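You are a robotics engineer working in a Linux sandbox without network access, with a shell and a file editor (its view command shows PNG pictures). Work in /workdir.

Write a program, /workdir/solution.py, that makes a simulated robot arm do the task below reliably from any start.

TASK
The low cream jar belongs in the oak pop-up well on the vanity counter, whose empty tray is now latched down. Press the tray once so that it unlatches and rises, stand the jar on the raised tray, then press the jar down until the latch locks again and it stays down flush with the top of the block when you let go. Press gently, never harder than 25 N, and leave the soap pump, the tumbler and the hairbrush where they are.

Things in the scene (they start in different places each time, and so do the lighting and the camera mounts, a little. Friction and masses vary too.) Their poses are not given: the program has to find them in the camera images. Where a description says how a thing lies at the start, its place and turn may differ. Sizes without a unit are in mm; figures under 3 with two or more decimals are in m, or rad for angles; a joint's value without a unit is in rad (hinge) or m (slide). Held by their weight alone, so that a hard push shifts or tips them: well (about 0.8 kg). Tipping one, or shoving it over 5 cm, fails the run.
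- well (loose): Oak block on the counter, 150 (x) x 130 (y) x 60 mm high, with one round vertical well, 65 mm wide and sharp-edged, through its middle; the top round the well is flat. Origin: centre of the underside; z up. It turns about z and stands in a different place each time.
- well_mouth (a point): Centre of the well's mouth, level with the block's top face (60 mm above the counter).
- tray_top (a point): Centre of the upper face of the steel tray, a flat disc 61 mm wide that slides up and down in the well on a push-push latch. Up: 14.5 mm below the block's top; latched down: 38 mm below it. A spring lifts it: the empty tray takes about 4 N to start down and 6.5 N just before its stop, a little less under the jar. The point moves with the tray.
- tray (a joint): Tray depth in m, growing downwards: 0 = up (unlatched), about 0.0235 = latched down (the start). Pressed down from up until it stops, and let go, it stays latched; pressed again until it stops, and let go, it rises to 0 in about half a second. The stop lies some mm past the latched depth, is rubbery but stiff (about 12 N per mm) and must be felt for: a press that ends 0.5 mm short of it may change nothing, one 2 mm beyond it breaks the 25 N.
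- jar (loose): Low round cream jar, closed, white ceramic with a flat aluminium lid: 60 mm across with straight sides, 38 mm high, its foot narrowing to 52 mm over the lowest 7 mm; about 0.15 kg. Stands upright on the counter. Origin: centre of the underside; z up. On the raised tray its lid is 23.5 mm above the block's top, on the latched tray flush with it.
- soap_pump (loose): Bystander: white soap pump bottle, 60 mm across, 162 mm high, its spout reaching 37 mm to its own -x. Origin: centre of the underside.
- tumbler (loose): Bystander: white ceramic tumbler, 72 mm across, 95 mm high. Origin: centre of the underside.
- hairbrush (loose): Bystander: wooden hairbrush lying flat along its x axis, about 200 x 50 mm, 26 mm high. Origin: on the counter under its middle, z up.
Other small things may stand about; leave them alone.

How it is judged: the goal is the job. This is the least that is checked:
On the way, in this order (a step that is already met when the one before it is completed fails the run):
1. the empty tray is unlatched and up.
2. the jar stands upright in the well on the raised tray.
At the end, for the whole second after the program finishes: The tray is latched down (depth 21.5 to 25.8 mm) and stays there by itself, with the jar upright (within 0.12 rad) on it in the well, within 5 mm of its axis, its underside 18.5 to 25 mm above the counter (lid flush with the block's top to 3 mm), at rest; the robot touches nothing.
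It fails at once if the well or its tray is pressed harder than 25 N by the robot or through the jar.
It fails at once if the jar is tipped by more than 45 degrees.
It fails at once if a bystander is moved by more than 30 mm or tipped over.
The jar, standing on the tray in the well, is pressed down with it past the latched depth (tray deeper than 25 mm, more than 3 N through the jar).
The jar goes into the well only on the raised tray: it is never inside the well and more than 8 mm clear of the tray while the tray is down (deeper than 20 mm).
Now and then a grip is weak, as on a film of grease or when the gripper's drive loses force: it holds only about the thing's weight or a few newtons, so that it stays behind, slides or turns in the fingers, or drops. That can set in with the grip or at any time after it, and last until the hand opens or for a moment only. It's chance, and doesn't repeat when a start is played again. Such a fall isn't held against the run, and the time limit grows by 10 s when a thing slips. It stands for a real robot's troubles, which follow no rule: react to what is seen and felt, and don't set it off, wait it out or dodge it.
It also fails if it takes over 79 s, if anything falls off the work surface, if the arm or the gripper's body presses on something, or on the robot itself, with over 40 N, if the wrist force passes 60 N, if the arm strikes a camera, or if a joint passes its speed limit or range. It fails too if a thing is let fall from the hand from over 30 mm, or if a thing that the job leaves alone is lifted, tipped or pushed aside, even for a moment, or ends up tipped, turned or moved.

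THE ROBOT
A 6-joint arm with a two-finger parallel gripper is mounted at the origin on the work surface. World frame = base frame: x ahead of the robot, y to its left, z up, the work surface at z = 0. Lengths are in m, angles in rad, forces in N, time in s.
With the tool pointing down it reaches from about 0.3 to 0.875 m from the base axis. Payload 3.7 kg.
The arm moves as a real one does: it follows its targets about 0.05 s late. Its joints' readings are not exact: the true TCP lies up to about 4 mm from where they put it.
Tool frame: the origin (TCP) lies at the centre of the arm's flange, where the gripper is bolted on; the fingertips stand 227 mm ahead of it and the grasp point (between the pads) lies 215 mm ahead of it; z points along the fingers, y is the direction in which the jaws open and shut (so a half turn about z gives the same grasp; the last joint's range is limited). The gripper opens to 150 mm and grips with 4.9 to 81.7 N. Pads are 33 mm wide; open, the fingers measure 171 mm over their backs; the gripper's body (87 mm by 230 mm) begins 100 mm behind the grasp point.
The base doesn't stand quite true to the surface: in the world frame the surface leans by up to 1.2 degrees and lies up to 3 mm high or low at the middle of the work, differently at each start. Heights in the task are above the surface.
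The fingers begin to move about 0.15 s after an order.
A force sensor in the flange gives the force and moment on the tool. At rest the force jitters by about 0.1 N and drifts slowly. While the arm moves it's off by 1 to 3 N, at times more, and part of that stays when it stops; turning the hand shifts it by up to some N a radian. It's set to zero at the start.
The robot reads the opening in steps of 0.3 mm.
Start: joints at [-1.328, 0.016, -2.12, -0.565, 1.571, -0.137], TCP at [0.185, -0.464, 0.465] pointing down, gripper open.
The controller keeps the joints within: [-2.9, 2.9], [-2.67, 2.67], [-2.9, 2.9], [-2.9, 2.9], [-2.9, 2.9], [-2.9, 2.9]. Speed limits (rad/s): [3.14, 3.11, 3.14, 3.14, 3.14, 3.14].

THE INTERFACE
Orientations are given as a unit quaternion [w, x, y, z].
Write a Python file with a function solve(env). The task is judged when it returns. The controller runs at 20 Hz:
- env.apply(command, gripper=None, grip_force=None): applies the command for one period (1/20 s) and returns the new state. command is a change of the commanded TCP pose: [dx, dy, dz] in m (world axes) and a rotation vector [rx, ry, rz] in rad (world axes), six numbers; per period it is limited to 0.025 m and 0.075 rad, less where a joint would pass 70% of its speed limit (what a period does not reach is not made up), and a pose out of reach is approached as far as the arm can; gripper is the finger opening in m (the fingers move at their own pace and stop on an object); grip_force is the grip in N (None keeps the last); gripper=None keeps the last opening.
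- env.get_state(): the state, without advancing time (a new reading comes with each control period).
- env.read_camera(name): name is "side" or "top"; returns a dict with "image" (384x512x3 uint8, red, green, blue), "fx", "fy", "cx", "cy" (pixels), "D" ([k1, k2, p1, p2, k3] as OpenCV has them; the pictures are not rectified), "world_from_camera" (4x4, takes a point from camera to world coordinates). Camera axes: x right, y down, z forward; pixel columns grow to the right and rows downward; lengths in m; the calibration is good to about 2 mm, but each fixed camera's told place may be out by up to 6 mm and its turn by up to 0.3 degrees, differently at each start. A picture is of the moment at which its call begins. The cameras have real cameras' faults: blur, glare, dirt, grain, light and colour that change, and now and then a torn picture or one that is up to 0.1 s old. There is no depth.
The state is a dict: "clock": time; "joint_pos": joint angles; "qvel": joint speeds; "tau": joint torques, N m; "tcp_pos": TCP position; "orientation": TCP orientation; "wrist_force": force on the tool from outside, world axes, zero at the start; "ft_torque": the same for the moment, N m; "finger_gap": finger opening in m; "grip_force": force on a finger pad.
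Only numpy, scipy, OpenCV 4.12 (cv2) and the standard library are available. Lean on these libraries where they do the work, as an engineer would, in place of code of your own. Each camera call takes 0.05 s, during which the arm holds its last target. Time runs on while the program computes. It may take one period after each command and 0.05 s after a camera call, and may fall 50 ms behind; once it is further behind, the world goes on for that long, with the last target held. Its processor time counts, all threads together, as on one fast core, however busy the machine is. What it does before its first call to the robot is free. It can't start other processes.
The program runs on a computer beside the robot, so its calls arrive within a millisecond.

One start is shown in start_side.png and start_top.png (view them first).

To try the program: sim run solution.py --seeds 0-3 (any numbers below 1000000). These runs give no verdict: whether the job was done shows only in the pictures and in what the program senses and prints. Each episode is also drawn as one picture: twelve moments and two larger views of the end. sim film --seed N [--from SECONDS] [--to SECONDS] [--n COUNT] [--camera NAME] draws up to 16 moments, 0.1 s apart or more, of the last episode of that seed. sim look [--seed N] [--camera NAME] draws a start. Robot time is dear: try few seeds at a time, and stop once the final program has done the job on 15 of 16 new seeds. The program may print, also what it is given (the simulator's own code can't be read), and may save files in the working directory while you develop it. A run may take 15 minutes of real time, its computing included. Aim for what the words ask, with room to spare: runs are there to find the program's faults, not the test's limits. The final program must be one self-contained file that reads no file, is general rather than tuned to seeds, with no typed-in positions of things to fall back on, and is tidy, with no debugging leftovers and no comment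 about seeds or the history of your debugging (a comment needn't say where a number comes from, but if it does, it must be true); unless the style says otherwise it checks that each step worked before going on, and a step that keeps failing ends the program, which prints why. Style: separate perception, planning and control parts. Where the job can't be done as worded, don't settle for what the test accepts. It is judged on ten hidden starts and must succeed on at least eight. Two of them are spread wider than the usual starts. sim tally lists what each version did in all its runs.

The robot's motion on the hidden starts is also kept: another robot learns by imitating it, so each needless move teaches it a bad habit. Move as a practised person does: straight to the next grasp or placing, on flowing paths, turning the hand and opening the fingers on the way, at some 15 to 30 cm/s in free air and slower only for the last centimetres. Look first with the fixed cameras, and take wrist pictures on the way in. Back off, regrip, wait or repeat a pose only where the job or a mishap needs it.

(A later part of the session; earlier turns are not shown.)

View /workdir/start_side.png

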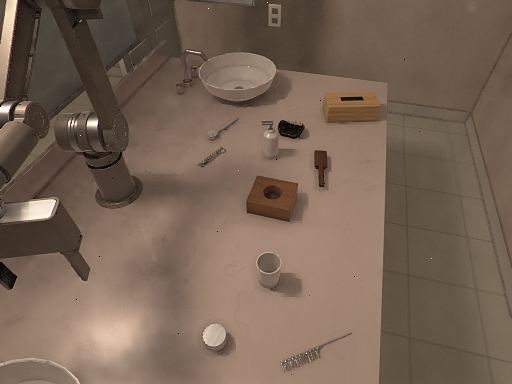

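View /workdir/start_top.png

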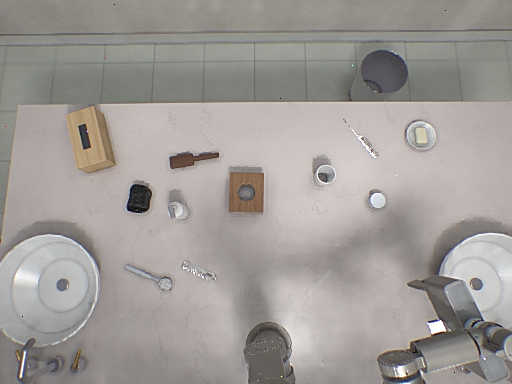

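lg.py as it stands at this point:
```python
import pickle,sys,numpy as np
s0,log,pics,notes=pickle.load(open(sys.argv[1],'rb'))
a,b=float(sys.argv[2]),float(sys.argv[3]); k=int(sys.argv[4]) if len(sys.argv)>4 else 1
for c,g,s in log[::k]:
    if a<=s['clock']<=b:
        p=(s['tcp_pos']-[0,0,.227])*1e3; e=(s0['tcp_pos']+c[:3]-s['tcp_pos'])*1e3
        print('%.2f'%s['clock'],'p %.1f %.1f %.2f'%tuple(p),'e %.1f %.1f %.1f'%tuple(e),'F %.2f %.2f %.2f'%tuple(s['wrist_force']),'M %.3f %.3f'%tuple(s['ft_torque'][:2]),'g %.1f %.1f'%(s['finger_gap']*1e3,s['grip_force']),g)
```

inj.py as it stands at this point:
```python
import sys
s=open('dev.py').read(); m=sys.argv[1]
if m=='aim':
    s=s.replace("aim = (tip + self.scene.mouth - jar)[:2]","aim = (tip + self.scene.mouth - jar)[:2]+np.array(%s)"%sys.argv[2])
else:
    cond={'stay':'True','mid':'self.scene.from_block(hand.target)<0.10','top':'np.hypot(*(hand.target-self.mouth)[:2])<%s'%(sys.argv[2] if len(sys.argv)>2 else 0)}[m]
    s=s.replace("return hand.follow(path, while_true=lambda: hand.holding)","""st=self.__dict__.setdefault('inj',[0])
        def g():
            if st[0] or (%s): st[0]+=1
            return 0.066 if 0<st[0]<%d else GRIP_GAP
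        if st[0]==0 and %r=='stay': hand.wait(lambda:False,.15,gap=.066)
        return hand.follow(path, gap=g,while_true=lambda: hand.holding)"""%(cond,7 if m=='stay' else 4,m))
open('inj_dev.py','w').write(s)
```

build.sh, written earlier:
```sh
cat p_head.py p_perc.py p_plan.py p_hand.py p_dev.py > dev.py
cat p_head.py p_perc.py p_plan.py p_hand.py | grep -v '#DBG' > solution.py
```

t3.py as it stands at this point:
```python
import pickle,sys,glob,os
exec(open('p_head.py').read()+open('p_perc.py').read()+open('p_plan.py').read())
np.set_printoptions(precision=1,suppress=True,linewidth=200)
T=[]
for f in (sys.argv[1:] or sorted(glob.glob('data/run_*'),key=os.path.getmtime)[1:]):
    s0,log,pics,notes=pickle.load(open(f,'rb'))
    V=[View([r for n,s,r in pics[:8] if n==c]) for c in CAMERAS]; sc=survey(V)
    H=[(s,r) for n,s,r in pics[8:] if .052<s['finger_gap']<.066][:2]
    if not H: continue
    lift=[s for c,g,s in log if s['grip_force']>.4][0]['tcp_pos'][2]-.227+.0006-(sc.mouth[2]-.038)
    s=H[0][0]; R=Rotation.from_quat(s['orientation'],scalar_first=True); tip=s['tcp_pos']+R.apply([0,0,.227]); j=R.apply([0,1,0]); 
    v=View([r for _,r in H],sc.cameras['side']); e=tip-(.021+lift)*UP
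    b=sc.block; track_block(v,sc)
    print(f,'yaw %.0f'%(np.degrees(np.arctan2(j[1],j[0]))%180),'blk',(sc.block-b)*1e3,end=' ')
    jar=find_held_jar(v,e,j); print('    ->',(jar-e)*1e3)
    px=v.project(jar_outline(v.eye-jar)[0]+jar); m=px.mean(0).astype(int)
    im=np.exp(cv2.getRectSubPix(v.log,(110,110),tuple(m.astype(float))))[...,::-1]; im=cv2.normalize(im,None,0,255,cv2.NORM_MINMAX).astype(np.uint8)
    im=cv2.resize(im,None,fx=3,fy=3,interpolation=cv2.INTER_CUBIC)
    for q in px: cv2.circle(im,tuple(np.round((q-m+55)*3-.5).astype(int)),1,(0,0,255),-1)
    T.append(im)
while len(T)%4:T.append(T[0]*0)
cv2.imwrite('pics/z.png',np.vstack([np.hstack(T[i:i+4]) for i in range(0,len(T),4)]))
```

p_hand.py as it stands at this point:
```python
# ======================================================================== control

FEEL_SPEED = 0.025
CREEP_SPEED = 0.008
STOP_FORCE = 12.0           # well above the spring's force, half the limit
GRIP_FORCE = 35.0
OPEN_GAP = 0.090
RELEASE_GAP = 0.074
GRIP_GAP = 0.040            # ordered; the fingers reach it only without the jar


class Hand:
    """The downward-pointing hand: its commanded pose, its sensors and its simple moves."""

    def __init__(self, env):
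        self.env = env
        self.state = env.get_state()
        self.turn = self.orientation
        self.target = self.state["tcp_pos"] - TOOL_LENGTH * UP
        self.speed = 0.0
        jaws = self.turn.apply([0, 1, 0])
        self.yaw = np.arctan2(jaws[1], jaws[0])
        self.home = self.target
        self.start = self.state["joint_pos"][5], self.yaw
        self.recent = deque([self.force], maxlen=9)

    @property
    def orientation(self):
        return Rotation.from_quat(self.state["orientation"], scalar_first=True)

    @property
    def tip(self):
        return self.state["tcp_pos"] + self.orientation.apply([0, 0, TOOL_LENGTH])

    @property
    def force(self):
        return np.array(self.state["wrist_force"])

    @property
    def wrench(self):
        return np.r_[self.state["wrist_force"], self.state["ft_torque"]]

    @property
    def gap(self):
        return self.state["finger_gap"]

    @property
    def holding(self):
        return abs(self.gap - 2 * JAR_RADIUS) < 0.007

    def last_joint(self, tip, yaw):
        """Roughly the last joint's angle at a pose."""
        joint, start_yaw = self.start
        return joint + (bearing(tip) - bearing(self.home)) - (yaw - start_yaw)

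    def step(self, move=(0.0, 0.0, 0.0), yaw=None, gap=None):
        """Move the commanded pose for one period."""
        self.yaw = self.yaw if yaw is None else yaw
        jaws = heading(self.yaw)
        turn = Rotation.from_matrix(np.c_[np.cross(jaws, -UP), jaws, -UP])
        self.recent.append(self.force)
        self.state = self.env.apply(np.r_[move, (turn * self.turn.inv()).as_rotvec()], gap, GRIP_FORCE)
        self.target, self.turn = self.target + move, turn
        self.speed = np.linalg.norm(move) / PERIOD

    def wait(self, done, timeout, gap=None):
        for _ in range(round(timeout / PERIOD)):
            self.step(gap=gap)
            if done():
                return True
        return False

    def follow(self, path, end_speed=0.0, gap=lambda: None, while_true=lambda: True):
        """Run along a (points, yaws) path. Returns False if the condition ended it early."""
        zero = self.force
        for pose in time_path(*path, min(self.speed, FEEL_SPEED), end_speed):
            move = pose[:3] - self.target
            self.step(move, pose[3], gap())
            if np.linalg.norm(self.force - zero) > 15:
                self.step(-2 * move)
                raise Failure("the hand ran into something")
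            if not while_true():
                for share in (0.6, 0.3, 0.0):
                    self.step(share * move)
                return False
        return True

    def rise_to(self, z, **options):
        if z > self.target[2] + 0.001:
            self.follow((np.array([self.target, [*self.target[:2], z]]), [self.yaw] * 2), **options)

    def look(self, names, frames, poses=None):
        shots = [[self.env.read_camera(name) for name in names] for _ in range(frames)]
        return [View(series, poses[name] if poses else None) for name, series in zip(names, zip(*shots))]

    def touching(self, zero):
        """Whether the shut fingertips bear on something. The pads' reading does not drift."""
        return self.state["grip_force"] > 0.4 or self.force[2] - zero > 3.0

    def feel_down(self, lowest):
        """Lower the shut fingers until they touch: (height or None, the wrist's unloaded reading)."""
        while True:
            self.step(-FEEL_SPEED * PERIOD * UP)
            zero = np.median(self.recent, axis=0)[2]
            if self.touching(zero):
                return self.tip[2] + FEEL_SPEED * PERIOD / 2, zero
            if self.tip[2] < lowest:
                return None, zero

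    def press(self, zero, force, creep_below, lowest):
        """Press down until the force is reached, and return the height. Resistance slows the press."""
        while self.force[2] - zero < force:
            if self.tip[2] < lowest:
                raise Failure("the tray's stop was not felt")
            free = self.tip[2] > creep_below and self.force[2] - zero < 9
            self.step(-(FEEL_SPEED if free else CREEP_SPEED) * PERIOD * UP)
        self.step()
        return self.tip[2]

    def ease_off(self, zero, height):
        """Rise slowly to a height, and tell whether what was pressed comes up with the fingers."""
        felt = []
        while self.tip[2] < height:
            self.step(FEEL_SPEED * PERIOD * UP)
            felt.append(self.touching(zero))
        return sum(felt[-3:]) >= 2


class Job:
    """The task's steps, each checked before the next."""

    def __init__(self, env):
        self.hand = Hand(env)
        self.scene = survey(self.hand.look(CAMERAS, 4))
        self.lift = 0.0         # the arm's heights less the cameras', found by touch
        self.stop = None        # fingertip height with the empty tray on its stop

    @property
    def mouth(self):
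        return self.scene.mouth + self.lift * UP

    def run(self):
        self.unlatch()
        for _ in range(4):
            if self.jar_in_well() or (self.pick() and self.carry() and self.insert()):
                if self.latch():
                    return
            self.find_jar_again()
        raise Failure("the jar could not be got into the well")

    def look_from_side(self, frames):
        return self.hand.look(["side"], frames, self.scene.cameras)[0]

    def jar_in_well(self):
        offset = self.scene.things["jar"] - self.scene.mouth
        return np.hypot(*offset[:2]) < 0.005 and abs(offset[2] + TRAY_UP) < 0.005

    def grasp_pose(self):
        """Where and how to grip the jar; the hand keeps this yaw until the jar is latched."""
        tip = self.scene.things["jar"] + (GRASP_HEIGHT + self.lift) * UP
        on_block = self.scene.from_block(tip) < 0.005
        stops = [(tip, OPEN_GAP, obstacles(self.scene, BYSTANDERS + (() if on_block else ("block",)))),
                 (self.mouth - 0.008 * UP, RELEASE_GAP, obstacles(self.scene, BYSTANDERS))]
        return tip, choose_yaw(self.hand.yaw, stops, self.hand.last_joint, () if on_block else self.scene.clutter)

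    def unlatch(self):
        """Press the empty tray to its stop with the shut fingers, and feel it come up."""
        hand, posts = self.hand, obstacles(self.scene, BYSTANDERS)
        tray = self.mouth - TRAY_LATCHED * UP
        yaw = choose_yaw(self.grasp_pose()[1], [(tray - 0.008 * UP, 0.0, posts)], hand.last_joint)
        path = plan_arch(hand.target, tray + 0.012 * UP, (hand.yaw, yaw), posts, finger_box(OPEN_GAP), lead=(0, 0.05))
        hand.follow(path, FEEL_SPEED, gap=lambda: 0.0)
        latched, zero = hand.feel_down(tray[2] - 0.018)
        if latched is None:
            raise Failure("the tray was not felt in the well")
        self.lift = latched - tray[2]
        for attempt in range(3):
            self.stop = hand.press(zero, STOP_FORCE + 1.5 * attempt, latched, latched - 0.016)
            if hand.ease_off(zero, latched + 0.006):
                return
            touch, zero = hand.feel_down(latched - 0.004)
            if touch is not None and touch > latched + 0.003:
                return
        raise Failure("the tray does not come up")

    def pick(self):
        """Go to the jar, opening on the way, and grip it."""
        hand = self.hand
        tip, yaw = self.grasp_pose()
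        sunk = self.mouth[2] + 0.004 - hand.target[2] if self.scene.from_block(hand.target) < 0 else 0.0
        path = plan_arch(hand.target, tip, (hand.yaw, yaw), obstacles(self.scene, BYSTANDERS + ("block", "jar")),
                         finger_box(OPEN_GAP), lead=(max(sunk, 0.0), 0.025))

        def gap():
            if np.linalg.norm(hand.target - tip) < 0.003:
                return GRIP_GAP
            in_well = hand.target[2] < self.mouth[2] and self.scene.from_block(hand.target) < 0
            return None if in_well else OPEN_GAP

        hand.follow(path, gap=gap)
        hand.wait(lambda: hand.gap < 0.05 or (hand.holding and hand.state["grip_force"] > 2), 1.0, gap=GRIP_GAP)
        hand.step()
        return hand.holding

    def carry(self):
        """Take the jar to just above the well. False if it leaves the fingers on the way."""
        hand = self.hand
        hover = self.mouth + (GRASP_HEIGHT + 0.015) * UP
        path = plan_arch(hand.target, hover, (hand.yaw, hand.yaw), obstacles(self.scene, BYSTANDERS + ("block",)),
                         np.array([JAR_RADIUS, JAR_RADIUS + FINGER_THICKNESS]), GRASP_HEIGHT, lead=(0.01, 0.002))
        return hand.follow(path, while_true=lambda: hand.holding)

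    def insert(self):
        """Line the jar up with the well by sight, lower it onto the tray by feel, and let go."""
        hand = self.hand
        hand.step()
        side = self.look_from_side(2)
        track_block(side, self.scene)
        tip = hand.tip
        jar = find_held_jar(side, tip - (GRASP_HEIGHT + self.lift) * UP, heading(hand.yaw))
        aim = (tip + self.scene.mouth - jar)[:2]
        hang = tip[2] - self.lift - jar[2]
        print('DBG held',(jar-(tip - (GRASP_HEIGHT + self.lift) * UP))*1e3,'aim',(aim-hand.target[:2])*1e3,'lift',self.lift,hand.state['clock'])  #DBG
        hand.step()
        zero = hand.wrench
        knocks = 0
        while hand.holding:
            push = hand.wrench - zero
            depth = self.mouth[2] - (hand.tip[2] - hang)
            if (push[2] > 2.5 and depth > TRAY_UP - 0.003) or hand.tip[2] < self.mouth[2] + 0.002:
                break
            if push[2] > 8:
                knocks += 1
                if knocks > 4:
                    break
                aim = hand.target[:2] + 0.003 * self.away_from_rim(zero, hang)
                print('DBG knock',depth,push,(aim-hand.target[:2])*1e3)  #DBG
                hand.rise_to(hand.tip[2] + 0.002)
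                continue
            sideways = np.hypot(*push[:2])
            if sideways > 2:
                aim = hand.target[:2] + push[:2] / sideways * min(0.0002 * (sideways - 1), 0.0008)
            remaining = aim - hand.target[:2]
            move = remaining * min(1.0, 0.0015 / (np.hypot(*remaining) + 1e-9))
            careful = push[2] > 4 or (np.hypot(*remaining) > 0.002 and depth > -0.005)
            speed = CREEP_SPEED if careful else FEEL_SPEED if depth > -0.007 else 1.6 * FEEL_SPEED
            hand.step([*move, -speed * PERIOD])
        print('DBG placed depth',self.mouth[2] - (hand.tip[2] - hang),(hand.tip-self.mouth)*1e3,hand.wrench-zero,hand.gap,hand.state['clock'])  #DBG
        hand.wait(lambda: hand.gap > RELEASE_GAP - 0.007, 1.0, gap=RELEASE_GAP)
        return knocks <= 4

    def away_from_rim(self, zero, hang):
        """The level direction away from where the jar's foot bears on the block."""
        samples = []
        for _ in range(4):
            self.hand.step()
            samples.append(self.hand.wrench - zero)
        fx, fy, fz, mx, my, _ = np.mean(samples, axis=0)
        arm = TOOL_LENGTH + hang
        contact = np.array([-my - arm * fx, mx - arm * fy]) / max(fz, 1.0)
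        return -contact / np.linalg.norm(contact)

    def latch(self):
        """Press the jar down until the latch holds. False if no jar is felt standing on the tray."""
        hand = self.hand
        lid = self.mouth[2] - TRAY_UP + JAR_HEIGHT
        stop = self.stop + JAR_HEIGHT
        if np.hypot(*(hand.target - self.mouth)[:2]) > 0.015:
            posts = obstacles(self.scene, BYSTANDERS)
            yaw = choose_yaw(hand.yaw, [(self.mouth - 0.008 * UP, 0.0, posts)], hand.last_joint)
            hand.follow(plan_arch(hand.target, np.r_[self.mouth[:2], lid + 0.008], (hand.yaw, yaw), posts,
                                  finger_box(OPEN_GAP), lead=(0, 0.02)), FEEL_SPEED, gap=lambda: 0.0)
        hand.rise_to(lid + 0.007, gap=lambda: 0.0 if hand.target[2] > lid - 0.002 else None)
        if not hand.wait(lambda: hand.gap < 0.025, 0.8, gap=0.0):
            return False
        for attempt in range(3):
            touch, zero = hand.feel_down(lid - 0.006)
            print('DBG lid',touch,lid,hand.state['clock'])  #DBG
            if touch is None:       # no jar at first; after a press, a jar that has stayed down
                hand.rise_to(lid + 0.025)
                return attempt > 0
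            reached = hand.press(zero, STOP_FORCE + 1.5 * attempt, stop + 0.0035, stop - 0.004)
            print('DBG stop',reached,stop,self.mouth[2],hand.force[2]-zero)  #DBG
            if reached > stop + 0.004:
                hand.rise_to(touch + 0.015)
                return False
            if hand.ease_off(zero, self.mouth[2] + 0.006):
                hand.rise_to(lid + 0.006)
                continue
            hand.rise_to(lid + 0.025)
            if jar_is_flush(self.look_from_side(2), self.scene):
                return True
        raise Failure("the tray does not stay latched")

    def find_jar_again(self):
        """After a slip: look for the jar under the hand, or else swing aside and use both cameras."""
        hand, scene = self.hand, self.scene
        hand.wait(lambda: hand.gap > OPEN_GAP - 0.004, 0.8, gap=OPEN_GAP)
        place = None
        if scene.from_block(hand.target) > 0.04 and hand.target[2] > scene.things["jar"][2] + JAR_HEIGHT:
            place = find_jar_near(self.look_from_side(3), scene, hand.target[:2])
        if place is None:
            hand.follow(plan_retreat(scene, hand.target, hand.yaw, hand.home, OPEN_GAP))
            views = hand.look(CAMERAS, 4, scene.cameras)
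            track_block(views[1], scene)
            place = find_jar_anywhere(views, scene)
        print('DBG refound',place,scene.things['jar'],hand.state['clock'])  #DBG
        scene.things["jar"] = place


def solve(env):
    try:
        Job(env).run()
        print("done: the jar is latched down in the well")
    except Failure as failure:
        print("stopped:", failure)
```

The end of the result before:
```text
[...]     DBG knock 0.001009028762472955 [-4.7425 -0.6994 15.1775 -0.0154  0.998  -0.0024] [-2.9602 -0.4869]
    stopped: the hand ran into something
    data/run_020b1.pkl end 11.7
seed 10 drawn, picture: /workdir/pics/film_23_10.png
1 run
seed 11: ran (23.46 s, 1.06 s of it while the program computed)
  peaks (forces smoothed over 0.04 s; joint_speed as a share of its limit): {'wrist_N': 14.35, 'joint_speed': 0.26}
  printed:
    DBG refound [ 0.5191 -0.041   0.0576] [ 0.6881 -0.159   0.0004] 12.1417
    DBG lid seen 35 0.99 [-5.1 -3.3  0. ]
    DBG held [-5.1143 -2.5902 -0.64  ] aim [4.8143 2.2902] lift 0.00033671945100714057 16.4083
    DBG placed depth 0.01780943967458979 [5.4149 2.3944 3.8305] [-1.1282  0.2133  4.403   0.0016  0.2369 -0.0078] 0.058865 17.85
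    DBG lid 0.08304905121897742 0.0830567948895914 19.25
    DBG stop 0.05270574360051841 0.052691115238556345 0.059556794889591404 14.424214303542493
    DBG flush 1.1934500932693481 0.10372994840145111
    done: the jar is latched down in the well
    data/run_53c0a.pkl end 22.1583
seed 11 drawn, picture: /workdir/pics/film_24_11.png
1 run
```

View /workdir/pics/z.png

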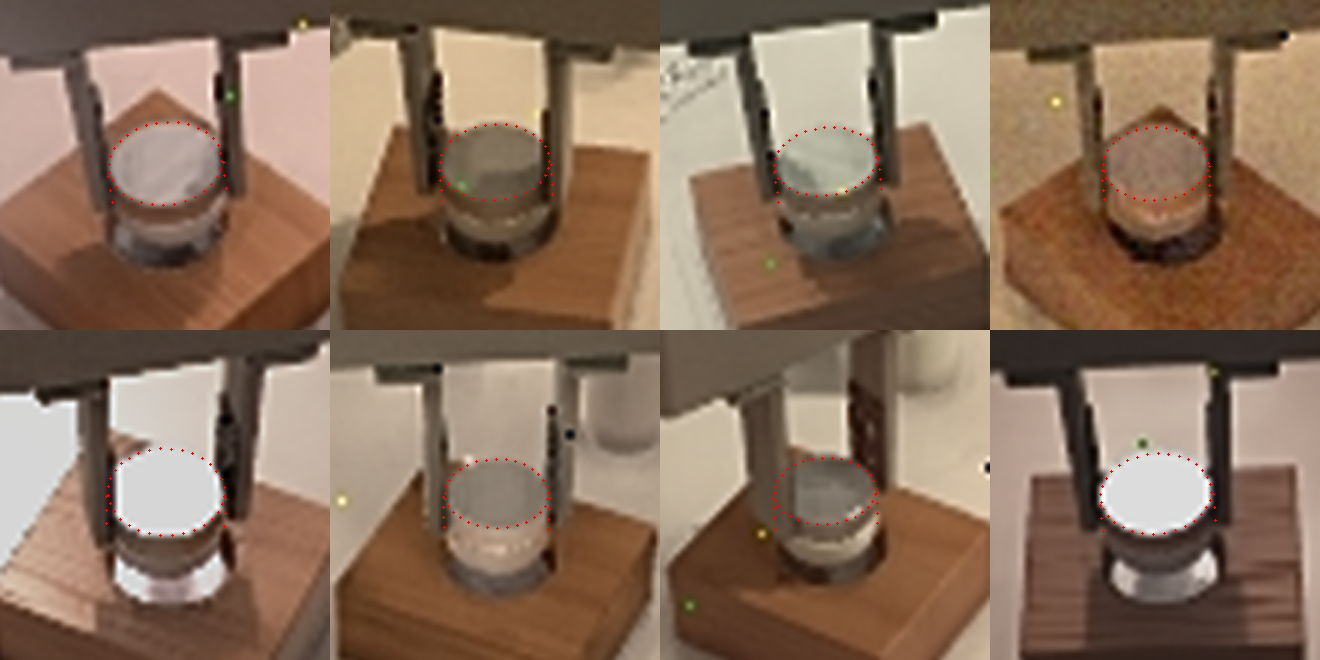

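```bash
cd /workdir; python3 lg.py data/run_020b1.pkl 10.3 12; cat > t4.py <<'E'
import pickle,sys,glob,os
exec(open('p_head.py').read()+open('p_perc.py').read()+open('p_plan.py').read())
np.set_printoptions(precision=1,suppress=True,linewidth=200)
for f in sorted(glob.glob('data/run_*'),key=os.path.getmtime)[1:]:
    s0,log,pics,notes=pickle.load(open(f,'rb'))
    V=[View([r for n,s,r in pics[:8] if n==c]) for c in CAMERAS]; sc=survey(V)
    H=[r for n,s,r in pics[8:] if .052<s['finger_gap']<.066][:2]
    if not H: continue
    out=[]
    for v in (V[1],View(H,sc.cameras['side']),View([p[2] for p in pics[-2:]],sc.cameras['side'])):
        p,y,s=fit_block(v,sc.block,np.array([sc.block_yaw]),0); out+=[(p-sc.block)[:2]*1e3,round(float(np.degrees(y-sc.block_yaw))),round(s,2),'|']
    print(f,*out)
E
python3 t4.py
```

```text
10.30 p 499.2 -33.3 91.91 e 1.3 0.6 -2.4 F 0.18 1.42 -1.34 M -0.003 0.027 g 59.2 35.0 None
10.35 p 500.7 -32.8 89.48 e 1.3 0.5 -2.0 F 0.04 1.40 -2.24 M -0.011 0.009 g 59.2 35.0 None
10.40 p 502.2 -32.3 87.31 e 1.3 0.4 -1.1 F 0.45 1.64 -1.82 M -0.011 0.004 g 59.2 35.0 None
10.45 p 503.6 -31.9 85.66 e 1.3 0.4 0.2 F 0.26 0.83 -3.25 M -0.011 0.004 g 59.2 35.0 None
10.50 p 505.0 -31.4 84.95 e 1.3 0.4 -0.4 F -0.28 1.02 -2.80 M -0.027 0.017 g 59.2 35.0 None
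10.55 p 506.4 -31.0 84.62 e -0.0 0.0 -1.3 F 0.59 1.22 -2.16 M -0.004 -0.070 g 59.2 35.0 None
10.60 p 507.0 -30.9 84.07 e -0.6 -0.1 -2.0 F -1.56 1.06 5.04 M -0.026 0.296 g 59.2 35.0 None
10.65 p 507.4 -31.0 83.95 e -1.0 0.0 -2.3 F -2.03 1.14 9.40 M 0.025 0.329 g 59.2 35.0 None
10.70 p 507.5 -31.1 83.93 e -1.2 0.0 -2.3 F -2.53 1.47 10.18 M 0.037 0.424 g 59.2 35.0 None
10.75 p 507.5 -31.1 83.93 e -1.1 0.0 -2.3 F -2.28 1.40 9.87 M 0.061 0.415 g 59.2 35.0 None
10.80 p 507.5 -31.0 83.93 e -1.1 0.0 -2.3 F -2.39 1.39 9.82 M 0.071 0.418 g 59.2 35.0 None
10.85 p 507.5 -31.1 83.94 e -1.2 0.0 -2.3 F -2.15 1.46 9.85 M 0.071 0.424 g 59.2 35.0 None
10.90 p 507.5 -31.1 83.95 e -1.1 0.0 -1.7 F -1.77 1.52 8.26 M 0.076 0.278 g 59.2 35.0 None
10.95 p 507.4 -31.0 84.04 e -1.0 0.0 -0.2 F 1.90 0.93 2.68 M -0.073 -0.404 g 59.2 35.0 None
11.00 p 506.9 -30.9 84.21 e -0.6 -0.1 1.1 F 0.50 2.22 -1.60 M -0.006 -0.039 g 59.2 35.0 None
11.05 p 506.4 -30.8 84.78 e -0.0 -0.2 1.2 F -0.71 1.11 -2.77 M -0.006 0.036 g 59.2 35.0 None
11.10 p 506.2 -30.8 85.84 e -1.3 -0.6 -0.3 F 0.73 1.49 -1.02 M -0.033 -0.087 g 59.2 35.0 None
11.15 p 505.4 -30.9 86.08 e -1.9 -0.9 -1.8 F 1.30 1.43 -1.32 M -0.016 -0.049 g 59.2 35.0 None
11.20 p 504.1 -31.2 85.44 e -0.6 -0.7 -2.4 F 0.37 1.26 -1.93 M -0.041 0.051 g 59.2 35.0 None
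11.25 p 503.3 -31.3 84.07 e 0.2 -0.6 -2.3 F -0.72 1.13 -0.93 M -0.121 0.023 g 59.2 35.0 None
11.30 p 503.5 -31.4 83.31 e 0.0 -0.4 -2.8 F -5.01 0.63 13.66 M -0.013 1.016 g 59.2 35.0 None
11.35 p 503.9 -31.6 83.16 e -0.4 -0.3 -2.6 F -4.48 1.55 19.55 M 0.112 0.846 g 59.2 35.0 None
11.40 p 504.1 -31.6 83.17 e -0.6 -0.2 -2.6 F -4.56 2.40 18.01 M 0.290 0.822 g 59.2 35.0 None
11.45 p 504.1 -31.6 83.19 e -0.6 -0.2 -2.6 F -4.48 2.38 17.95 M 0.283 0.839 g 59.2 35.0 None
11.50 p 504.1 -31.6 83.20 e -0.6 -0.2 -2.7 F -4.59 2.22 18.29 M 0.290 0.819 g 59.2 35.0 None
11.55 p 504.1 -31.6 83.21 e -0.6 -0.2 -2.0 F -4.16 2.80 16.12 M 0.357 0.804 g 59.2 35.0 None
11.60 p 504.1 -31.6 83.45 e -0.6 -0.3 -0.5 F 1.89 1.88 7.62 M 0.148 -0.581 g 59.2 35.0 None
11.65 p 503.9 -31.6 83.85 e -0.4 -0.3 0.7 F 1.17 1.68 0.76 M 0.017 -0.241 g 59.2 35.0 None
11.70 p 503.6 -31.5 84.20 e -0.1 -0.4 -2.8 F 0.28 1.23 -1.28 M -0.004 0.053 g 59.2 35.0 None
data/run_cce1a.pkl [0.6 0. ] 0 1.43 | [-1.5  0. ] 1 0.89 | [-2.4 -0.3] 1 1.08 |
data/run_ee983.pkl [ 0.3 -0.3] 0 1.35 | [-0.9 -0.6] 0 0.84 | [ 1.2 -0.3] 1 0.92 |
data/run_c3081.pkl [0.3 0. ] 0 1.33 | [-1.8 -0.9] 0 0.79 | [0.3 0.3] 0 1.0 |
data/run_ab4a2.pkl [-0.3 -0.3] 0 1.05 | [-1.5 -0.9] 0 0.77 | [-0.9 -0.3] -1 0.83 |
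data/run_919aa.pkl [0.  0.3] 0 1.23 | [1.2 0.3] 0 0.82 | [ 1.5 -2.1] 1 1.04 |
data/run_2f5b3.pkl [0.3 0.3] 0 1.36 | [-1.2  0.3] 0 0.79 | [-3.   1.2] 0 1.02 |
data/run_5b92f.pkl [-0.3  0. ] 0 1.33 | [-2.1 -0.6] 0 0.79 | [-2.4 -1.5] -1 1.08 |
data/run_7a72c.pkl [0. 0.] 0 1.41 | [-1.5  0. ] -1 0.99 | [-2.1 -0.6] 0 1.19 |
data/run_020b1.pkl [0. 0.] 0 1.34 | [-1.8  0.3] -1 0.78 | [-1.8  0.3] -1 0.78 |
data/run_53c0a.pkl [ 0.  -0.3] 0 1.3 | [-1.8 -0.3] -1 0.95 | [-0.6  0.3] -1 1.0 |
```

```bash
cd /workdir; python3 - <<'E'
def sub(s,a,b):
    assert a in s,a
    return s.replace(a,b)
s=open('p_hand.py').read()
s=sub(s,'''        zero = self.force
        for pose''','''        limit = min(np.linalg.norm(self.force) + 12, 20)
        for pose''')
s=sub(s,"if np.linalg.norm(self.force - zero) > 15:","if np.linalg.norm(self.force) > limit:")
i=s.index("    def insert(self):"); j=s.index("    def away_from_rim")
s=s[:i]+'''    def insert(self):
        """Line the jar up with the well by sight, lower it onto the tray by feel, and let go."""
        hand = self.hand
        hand.step()
        side = self.look_from_side(2)
        track_block(side, self.scene)
        tip = hand.tip
        jar = find_held_jar(side, tip - (GRASP_HEIGHT + self.lift) * UP, heading(hand.yaw))
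        aim = (tip + self.scene.mouth - jar)[:2]
        hang = tip[2] - self.lift - jar[2]
        print('DBG held',(jar-(tip - (GRASP_HEIGHT + self.lift) * UP))*1e3,'aim',(aim-hand.target[:2])*1e3,'lift',self.lift,hand.state['clock'])  #DBG
        hand.step()
        zero = hand.wrench
        for _ in range(5):
            seated = self.lower_jar(aim, hang, zero)
            if seated:
                break
            aim = hand.target[:2] + 0.004 * self.away_from_rim(zero, hang)
            print('DBG knock',hand.wrench-zero,(aim-hand.target[:2])*1e3)  #DBG
            hand.rise_to(hand.tip[2] + 0.002)
        print('DBG placed depth',self.mouth[2] - (hand.tip[2] - hang),(hand.tip-self.mouth)*1e3,hand.wrench-zero,hand.gap,hand.state['clock'])  #DBG
        hand.wait(lambda: hand.gap > RELEASE_GAP - 0.007, 1.0, gap=RELEASE_GAP)
        return seated

    def lower_jar(self, aim, hang, zero):
        """Lower the jar, giving way to the wall of the well. False if it stands on the rim."""
        hand = self.hand
        while hand.holding and hand.tip[2] > self.mouth[2] + 0.002:
            push = (hand.wrench - zero)[:3]
            depth = self.mouth[2] - (hand.tip[2] - hang)
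            if push[2] > 2.5 and depth > TRAY_UP - 0.003:
                break
            if push[2] > 8:
                hand.step(0.0004 * UP)
                return False
            sideways = np.hypot(*push[:2])
            if sideways > 2:
                aim = hand.target[:2] + push[:2] / sideways * min(0.0002 * (sideways - 1), 0.0008)
            remaining = aim - hand.target[:2]
            distance = np.hypot(*remaining)
            if push[2] > 4 or (distance > 0.002 and depth > -0.006):
                speed = CREEP_SPEED
            else:                   # slowest where the foot passes the rim
                speed = np.interp(depth, [-0.011, -0.004, 0.002, 0.005], [0.04, 0.015, 0.015, FEEL_SPEED])
            hand.step([*(remaining * 0.0015 / max(distance, 0.0015)), -speed * PERIOD])
        return True

'''+s[j:]
s=sub(s,"            reached = hand.press(zero, STOP_FORCE + 1.5 * attempt, stop + 0.0035, stop - 0.004)","""            creep_below = touch if touch > lid + 0.003 else stop + 0.0035
            reached = hand.press(zero, STOP_FORCE + 1.5 * attempt, creep_below, stop - 0.004)""")
open('p_hand.py','w').write(s)
E
sh build.sh;  python3 inj.py aim "[0.010,0.004]"; sim run inj_dev.py --seeds 10; sim run dev.py --seeds 20-27
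```

```text
seed 10: ran (24.52 s, 1.07 s of it while the program computed)
  peaks (forces smoothed over 0.04 s; joint_speed as a share of its limit): {'wrist_N': 14.57, 'joint_speed': 0.37}
  printed:
    DBG lid seen 20 1.2 [-4.8  0.3  0. ]
    DBG held [-4.5779  0.3767  0.0169] aim [12.7779  3.9233] lift 0.003010128810598707 9.75
    DBG knock [-0.7953 -0.2174 11.1213  0.0265  0.2528  0.0006] [ 2.5072 -3.1167]
    DBG knock [-1.7696  0.1947 12.9309  0.0327  0.5053 -0.0191] [3.5313 1.8789]
    DBG knock [-1.9139 -0.4987 12.7706  0.0218  0.5814 -0.0076] [ 2.2788 -3.2874]
    DBG knock [-2.3695  1.1013 13.2482  0.0581  0.6339 -0.0274] [1.2816 3.7891]
    DBG knock [-1.5116 -0.0405 12.0816  0.0551  0.5963 -0.0217] [ 3.9066 -0.8592]
    DBG placed depth 5.580187800312275e-05 [23.8294  2.6403 20.9273] [ 0.1596  0.3298 -1.45   -0.0287  0.0398 -0.0204] 0.05917 14.2667
    DBG refound [ 0.4914 -0.035   0.0467] [ 0.4659 -0.3193 -0.0018] 17.0167
    DBG lid 0.08712670143379518 0.08697268174151293 20.3583
    DBG stop 0.057309546857305466 0.057237489712173566 0.06347268174151294 13.71130721374252
    DBG flush 1.4208580255508423 0.2352176457643509
    done: the jar is latched down in the well
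    data/run_020b1.pkl end 23.2167
seed 10 drawn, picture: /workdir/pics/film_25_10.png
1 run
seed 20: ran (16.57 s, 0.57 s of it while the program computed)
  peaks (forces smoothed over 0.04 s; joint_speed as a share of its limit): {'wrist_N': 15.29, 'joint_speed': 0.33}
  printed:
    DBG lid seen 36 0.83 [-3.  -5.7  0. ]
    DBG held [-3.7111 -3.4034 -2.1658] aim [1.6111 3.4034] lift 0.00285752730089444 9.6167
    DBG placed depth 0.01630135493619444 [3.9638 3.2119 6.8644] [-3.5695 -1.0449  4.2098  0.0029  0.4425  0.0325] 0.058865 11.0667
    DBG lid 0.08553329959522236 0.08568215654066365 12.4667
    DBG stop 0.0553824227148004 0.05511832014900308 0.06218215654066365 14.8574261313246
    DBG flush 1.1739810705184937 0.18037404119968414
    done: the jar is latched down in the well
    data/run_84c57.pkl end 15.2667
seed 21: ran (17.17 s, 0.53 s of it while the program computed)
  peaks (forces smoothed over 0.04 s; joint_speed as a share of its limit): {'wrist_N': 14.06, 'joint_speed': 0.22}
  printed:
    DBG lid seen 35 0.64 [-1.2 -1.5  0. ]
    DBG held [-1.2616 -0.8662 -0.6264] aim [-0.5384 -0.3338] lift 0.004188757535831325 10.175
    DBG placed depth 0.01524428094666537 [1.2743 0.7277 6.3821] [-1.5627 -0.0124  3.0622 -0.025   0.129   0.0323] 0.058865 11.625
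    DBG lid 0.08728622611546429 0.08727193974536224 13.025
    DBG stop 0.05701140594932719 0.05708582701606365 0.06377193974536224 14.000820120866308
    DBG flush 1.1584255695343018 0.16236014664173126
    done: the jar is latched down in the well
    data/run_80db2.pkl end 15.875
seed 22: ran (17.05 s, 0.55 s of it while the program computed)
  peaks (forces smoothed over 0.04 s; joint_speed as a share of its limit): {'wrist_N': 15.76, 'joint_speed': 0.23}
  printed:
    DBG lid seen 32 0.79 [-4.2 -1.8  0. ]
    DBG held [-4.0698 -1.6237 -0.1251] aim [2.8698 1.3237] lift 0.00043098893146721606 10.0
    DBG placed depth 0.017191479396974484 [4.1726 1.4353 3.9337] [-1.1955 -0.3343  3.4409  0.0147  0.1863 -0.0087] 0.05917 11.55
    DBG lid 0.08418803484558544 0.08415620414595974 12.95
    DBG stop 0.05467862844426938 0.05474061967289733 0.06065620414595974 15.833734100199585
    DBG flush 1.3624565601348877 0.10283835977315903
    done: the jar is latched down in the well
    data/run_67946.pkl end 15.75
seed 23: ran (18.07 s, 0.72 s of it while the program computed)
  peaks (forces smoothed over 0.04 s; joint_speed as a share of its limit): {'wrist_N': 13.87, 'joint_speed': 0.2}
  printed:
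    DBG lid seen 30 1.01 [-6.3 -4.2  0. ]
    DBG held [-6.1743 -2.9245 -1.1276] aim [4.6743 3.2245] lift 0.005958247241820161 10.675
    DBG placed depth 0.017317750331757906 [6.5037 2.5943 4.8099] [-0.6232  0.4195  3.6738  0.0553  0.2076  0.0027] 0.058865 12.3167
    DBG lid 0.0888699224711713 0.0895774888856889 13.7667
    DBG stop 0.0590982435616316 0.05928184519672477 0.0660774888856889 14.42240566703689
    DBG flush 1.3101606369018555 0.10617853701114655
    done: the jar is latched down in the well
    data/run_daac6.pkl end 16.775
seed 24: ran (17.19 s, 0.74 s of it while the program computed)
  peaks (forces smoothed over 0.04 s; joint_speed as a share of its limit): {'wrist_N': 14.38, 'joint_speed': 0.2}
  printed:
    DBG lid seen 31 1.26 [-4.8 -0.9  0. ]
    DBG held [-4.5123 -1.2467  0.3885] aim [2.7123 0.0467] lift 0.003207664019415045 10.075
    DBG placed depth 0.01555784153535248 [4.7289 1.0262 5.0536] [-0.4835  0.4607  3.8955 -0.0351  0.2309 -0.0156] 0.058865 11.6667
    DBG lid 0.08527695471468454 0.08510985638034603 13.0667
    DBG stop 0.05571180793664385 0.055663691061326036 0.06160985638034603 12.844414848787176
    DBG flush 1.381050944328308 0.1685980260372162
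    done: the jar is latched down in the well
    data/run_a12dd.pkl end 15.8917
seed 25: ran (17.22 s, 0.62 s of it while the program computed)
  peaks (forces smoothed over 0.04 s; joint_speed as a share of its limit): {'wrist_N': 15.17, 'joint_speed': 0.25}
  printed:
    DBG lid seen 35 0.99 [-3.3 -3.   0. ]
    DBG held [-3.4636 -2.2188 -0.7808] aim [1.0636 3.1188] lift 0.003342726255912025 10.1833
    DBG placed depth 0.016156007302771877 [3.7453 1.6342 5.6248] [0.4492 0.5459 4.4967 0.0296 0.1441 0.0042] 0.05917 11.7667
    DBG lid 0.08787091155697367 0.08755166931841157 13.1667
    DBG stop 0.05787506880132581 0.05782848863752534 0.06405166931841158 14.926019964024254
    DBG flush 1.3141361474990845 0.24353797733783722
    done: the jar is latched down in the well
    data/run_241b3.pkl end 15.925
seed 26: ran (16.34 s, 0.39 s of it while the program computed)
  peaks (forces smoothed over 0.04 s; joint_speed as a share of its limit): {'wrist_N': 15.33, 'joint_speed': 0.23}
  printed:
    DBG lid seen 32 0.93 [-5.7 -3.9  0. ]
    DBG held [-5.7246 -2.977  -0.861 ] aim [4.5246 2.377 ] lift 0.0007354786600113697 9.4417
    DBG placed depth 0.017169795159063354 [5.933  2.4433 4.6912] [-1.8744  0.5689  3.8628  0.0667  0.2342 -0.0042] 0.059475 10.9917
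    DBG lid 0.08401345907555853 0.08368303790013597 12.3917
    DBG stop 0.054182485721628953 0.05401871333026175 0.06018303790013597 13.047608408692435
    DBG flush 1.2773736715316772 0.1798907369375229
    done: the jar is latched down in the well
    data/run_c2078.pkl end 15.0417
seed 27: ran (16.67 s, 0.62 s of it while the program computed)
  peaks (forces smoothed over 0.04 s; joint_speed as a share of its limit): {'wrist_N': 14.91, 'joint_speed': 0.31}
  printed:
    DBG lid seen 35 0.96 [-2.7 -1.2  0. ]
    DBG held [-2.6264 -1.0608 -0.0873] aim [-0.0736  1.0608] lift 0.002981140402752082 9.65
    DBG placed depth 0.01683667248421092 [2.8552 0.906  4.2506] [-1.0907  0.7417  3.589  -0.0248  0.2663  0.0052] 0.058865 11.2583
    DBG lid 0.08676133199911622 0.08677078051354975 12.6583
    DBG stop 0.05703418792705475 0.05690022749403716 0.06327078051354976 14.157182446600785
    DBG flush 1.1171900033950806 0.051667071878910065
    done: the jar is latched down in the well
    data/run_d6a8f.pkl end 15.375
seed 20 drawn, picture: /workdir/pics/film_33_20.png
seed 21 drawn, picture: /workdir/pics/film_33_21.png
seed 22 drawn, picture: /workdir/pics/film_33_22.png
seed 23 drawn, picture: /workdir/pics/film_33_23.png
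seed 24 drawn, picture: /workdir/pics/film_33_24.png
seed 25 drawn, picture: /workdir/pics/film_33_25.png
seed 26 drawn, picture: /workdir/pics/film_33_26.png
seed 27 drawn, picture: /workdir/pics/film_33_27.png
8 run
```

```bash
cd /workdir; python3 lg.py data/run_020b1.pkl 9.9 12.6; sim film --seed 10 --from 10 --to 15 --n 8
```

```text
10.02 p 493.2 -34.9 99.23 e 0.2 0.1 0.2 F -0.31 1.22 -1.40 M 0.009 0.018 g 59.2 35.0 None
10.07 p 493.3 -34.8 99.36 e 1.5 0.5 -1.9 F -1.10 1.09 -0.87 M -0.006 0.124 g 59.2 35.0 None
10.12 p 494.4 -34.6 98.85 e 1.9 0.7 -3.4 F -0.68 0.85 -0.83 M -0.022 0.030 g 59.2 35.0 None
10.17 p 496.0 -34.2 97.05 e 1.7 0.8 -3.6 F -0.02 0.56 -1.45 M -0.021 -0.005 g 59.2 35.0 None
10.22 p 497.6 -33.7 94.53 e 1.5 0.7 -3.1 F 0.10 1.22 -1.95 M -0.015 0.005 g 59.2 35.0 None
10.27 p 499.2 -33.2 91.91 e 1.3 0.6 -2.3 F -0.08 0.80 -1.60 M 0.002 0.028 g 59.2 35.0 None
10.32 p 500.6 -32.7 89.59 e 1.3 0.5 -1.3 F -0.01 1.17 -1.89 M 0.002 0.014 g 59.2 35.0 None
10.37 p 502.1 -32.2 87.84 e 1.3 0.5 0.0 F 0.38 1.46 -2.35 M -0.004 0.016 g 59.2 35.0 None
10.42 p 503.5 -31.7 87.11 e 1.3 0.4 0.4 F -0.01 1.27 -2.68 M -0.014 0.016 g 59.2 35.0 None
10.47 p 505.0 -31.2 87.17 e 1.1 0.3 -0.4 F 0.21 0.69 -2.14 M -0.033 -0.024 g 59.2 35.0 None
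10.52 p 506.3 -30.8 87.07 e -0.2 -0.0 -1.1 F 0.47 1.03 -2.19 M 0.011 -0.074 g 59.2 35.0 None
10.57 p 506.7 -30.7 86.66 e -0.6 -0.1 -1.4 F -0.10 1.22 -2.97 M -0.010 0.015 g 59.2 35.0 None
10.62 p 506.8 -30.8 86.10 e -0.6 -0.1 -1.6 F 0.16 1.09 -2.07 M -0.009 0.004 g 59.2 35.0 None
10.67 p 506.7 -30.7 85.37 e -0.5 -0.1 -1.7 F -0.13 0.83 -1.86 M -0.004 0.005 g 59.2 35.0 None
10.72 p 506.5 -30.7 84.50 e -0.4 -0.1 -1.5 F 0.51 1.00 -1.95 M 0.002 0.033 g 59.2 35.0 None
10.77 p 506.5 -30.7 84.03 e -0.4 -0.1 -1.8 F -1.43 1.01 7.45 M 0.016 0.278 g 59.2 35.0 None
10.82 p 506.7 -30.8 83.97 e -0.5 -0.1 -1.3 F -0.89 0.93 10.05 M 0.016 0.291 g 59.2 35.0 None
10.87 p 506.7 -30.8 83.97 e -0.5 -0.1 -1.3 F -1.10 0.93 9.78 M 0.024 0.262 g 59.2 35.0 None
10.92 p 506.7 -30.8 83.98 e -0.6 -0.1 -1.4 F -1.08 0.94 9.88 M 0.029 0.274 g 59.2 35.0 None
10.97 p 506.7 -30.8 83.98 e -0.5 -0.1 -1.4 F -1.02 1.12 9.77 M 0.032 0.271 g 59.2 35.0 None
11.02 p 506.7 -30.8 83.97 e -0.6 -0.1 -1.3 F -1.11 1.00 9.73 M 0.035 0.271 g 59.2 35.0 None
11.07 p 506.7 -30.8 84.01 e -0.5 -0.1 -0.6 F 0.67 1.18 5.95 M 0.056 -0.168 g 59.2 35.0 None
11.12 p 506.5 -30.7 84.13 e -0.4 -0.1 1.0 F 1.56 0.76 2.56 M 0.007 -0.268 g 59.2 35.0 None
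11.17 p 506.1 -30.6 84.45 e 0.0 -0.2 1.5 F 0.85 1.56 -2.01 M -0.022 0.086 g 59.2 35.0 None
11.22 p 506.0 -30.6 85.19 e 1.1 -1.4 0.4 F -0.12 1.99 -2.34 M 0.041 0.102 g 59.2 35.0 None
11.27 p 506.6 -31.3 85.76 e 1.4 -1.9 -0.6 F 0.02 1.55 -1.55 M 0.039 0.036 g 59.2 35.0 None
11.32 p 507.7 -32.5 85.88 e 0.9 -1.5 -1.5 F 0.83 0.98 -1.23 M -0.040 -0.029 g 59.2 35.0 None
11.37 p 508.5 -33.4 85.16 e 0.1 -0.5 -1.5 F 0.17 0.85 -2.14 M -0.058 -0.030 g 59.2 35.0 None
11.42 p 508.8 -33.8 84.22 e -0.2 -0.2 -1.3 F -0.84 1.42 -0.28 M -0.058 0.211 g 59.2 35.0 None
11.47 p 509.1 -33.9 84.08 e -0.5 -0.1 -1.9 F -0.97 1.42 6.21 M 0.044 0.334 g 59.2 35.0 None
11.52 p 509.4 -34.0 84.00 e -0.8 -0.0 -2.2 F -2.28 1.24 11.11 M 0.045 0.539 g 59.2 35.0 None
11.57 p 509.5 -34.0 83.98 e -0.9 0.0 -1.8 F -1.92 1.39 11.81 M 0.044 0.541 g 59.2 35.0 None
11.62 p 509.5 -34.0 83.96 e -0.8 0.0 -1.8 F -2.15 1.32 11.43 M 0.045 0.525 g 59.2 35.0 None
11.67 p 509.5 -34.0 83.96 e -0.8 0.0 -1.8 F -2.06 1.67 11.52 M 0.045 0.525 g 59.2 35.0 None
11.72 p 509.5 -34.0 83.97 e -0.9 0.0 -1.8 F -2.22 1.49 11.52 M 0.031 0.531 g 59.2 35.0 None
11.77 p 509.5 -34.0 83.97 e -0.8 -0.0 -1.8 F -2.08 1.42 11.54 M 0.041 0.523 g 59.2 35.0 None
11.82 p 509.5 -34.0 83.99 e -0.8 -0.0 -1.3 F -1.08 1.53 9.21 M 0.023 0.294 g 59.2 35.0 None
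11.87 p 509.4 -34.0 84.07 e -0.8 -0.0 0.1 F 2.13 0.89 3.87 M -0.085 -0.468 g 59.2 35.0 None
11.92 p 509.1 -33.9 84.20 e -0.4 -0.1 1.2 F 0.29 1.16 -1.39 M -0.024 -0.066 g 59.2 35.0 None
11.97 p 508.6 -33.8 84.61 e 0.0 -0.2 1.4 F 0.63 1.52 -2.61 M -0.006 0.067 g 59.2 35.0 None
12.02 p 508.6 -33.8 85.38 e 1.4 0.5 0.2 F 0.09 1.59 -1.85 M -0.035 0.100 g 59.2 35.0 None
12.07 p 509.5 -33.6 85.84 e 1.8 1.0 -0.7 F 0.29 1.76 -1.76 M -0.036 0.042 g 59.2 35.0 None
12.12 p 511.0 -33.1 85.94 e 1.2 1.0 -1.5 F 1.09 1.44 -0.80 M -0.017 -0.016 g 59.2 35.0 None
12.17 p 512.1 -32.6 85.22 e 0.1 0.5 -1.6 F 0.79 1.10 -1.60 M 0.019 -0.053 g 59.2 35.0 None
12.22 p 512.4 -32.4 84.17 e -0.3 0.3 -1.3 F -0.66 0.58 0.62 M -0.029 0.267 g 59.2 35.0 None
12.27 p 512.8 -32.5 84.08 e -0.6 0.4 -1.9 F -0.93 0.53 5.60 M 0.035 0.319 g 59.2 35.0 None
12.32 p 513.0 -32.5 84.01 e -0.8 0.4 -2.2 F -2.70 0.51 10.57 M 0.042 0.618 g 59.2 35.0 None
12.37 p 513.1 -32.5 83.99 e -0.9 0.4 -1.8 F -1.98 0.69 11.73 M 0.051 0.622 g 59.2 35.0 None
12.42 p 513.1 -32.5 83.98 e -0.9 0.4 -1.8 F -2.13 0.68 11.56 M 0.035 0.598 g 59.2 35.0 None
12.47 p 513.1 -32.5 83.98 e -0.9 0.4 -1.8 F -2.40 0.63 11.42 M 0.038 0.609 g 59.2 35.0 None
12.52 p 513.1 -32.5 83.98 e -0.9 0.4 -1.8 F -2.12 0.66 11.53 M 0.040 0.610 g 59.2 35.0 None
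12.57 p 513.1 -32.5 83.98 e -0.9 0.4 -1.8 F -2.23 0.72 11.38 M 0.031 0.599 g 59.2 35.0 None
picture: /workdir/pics/part_1_10.png
```

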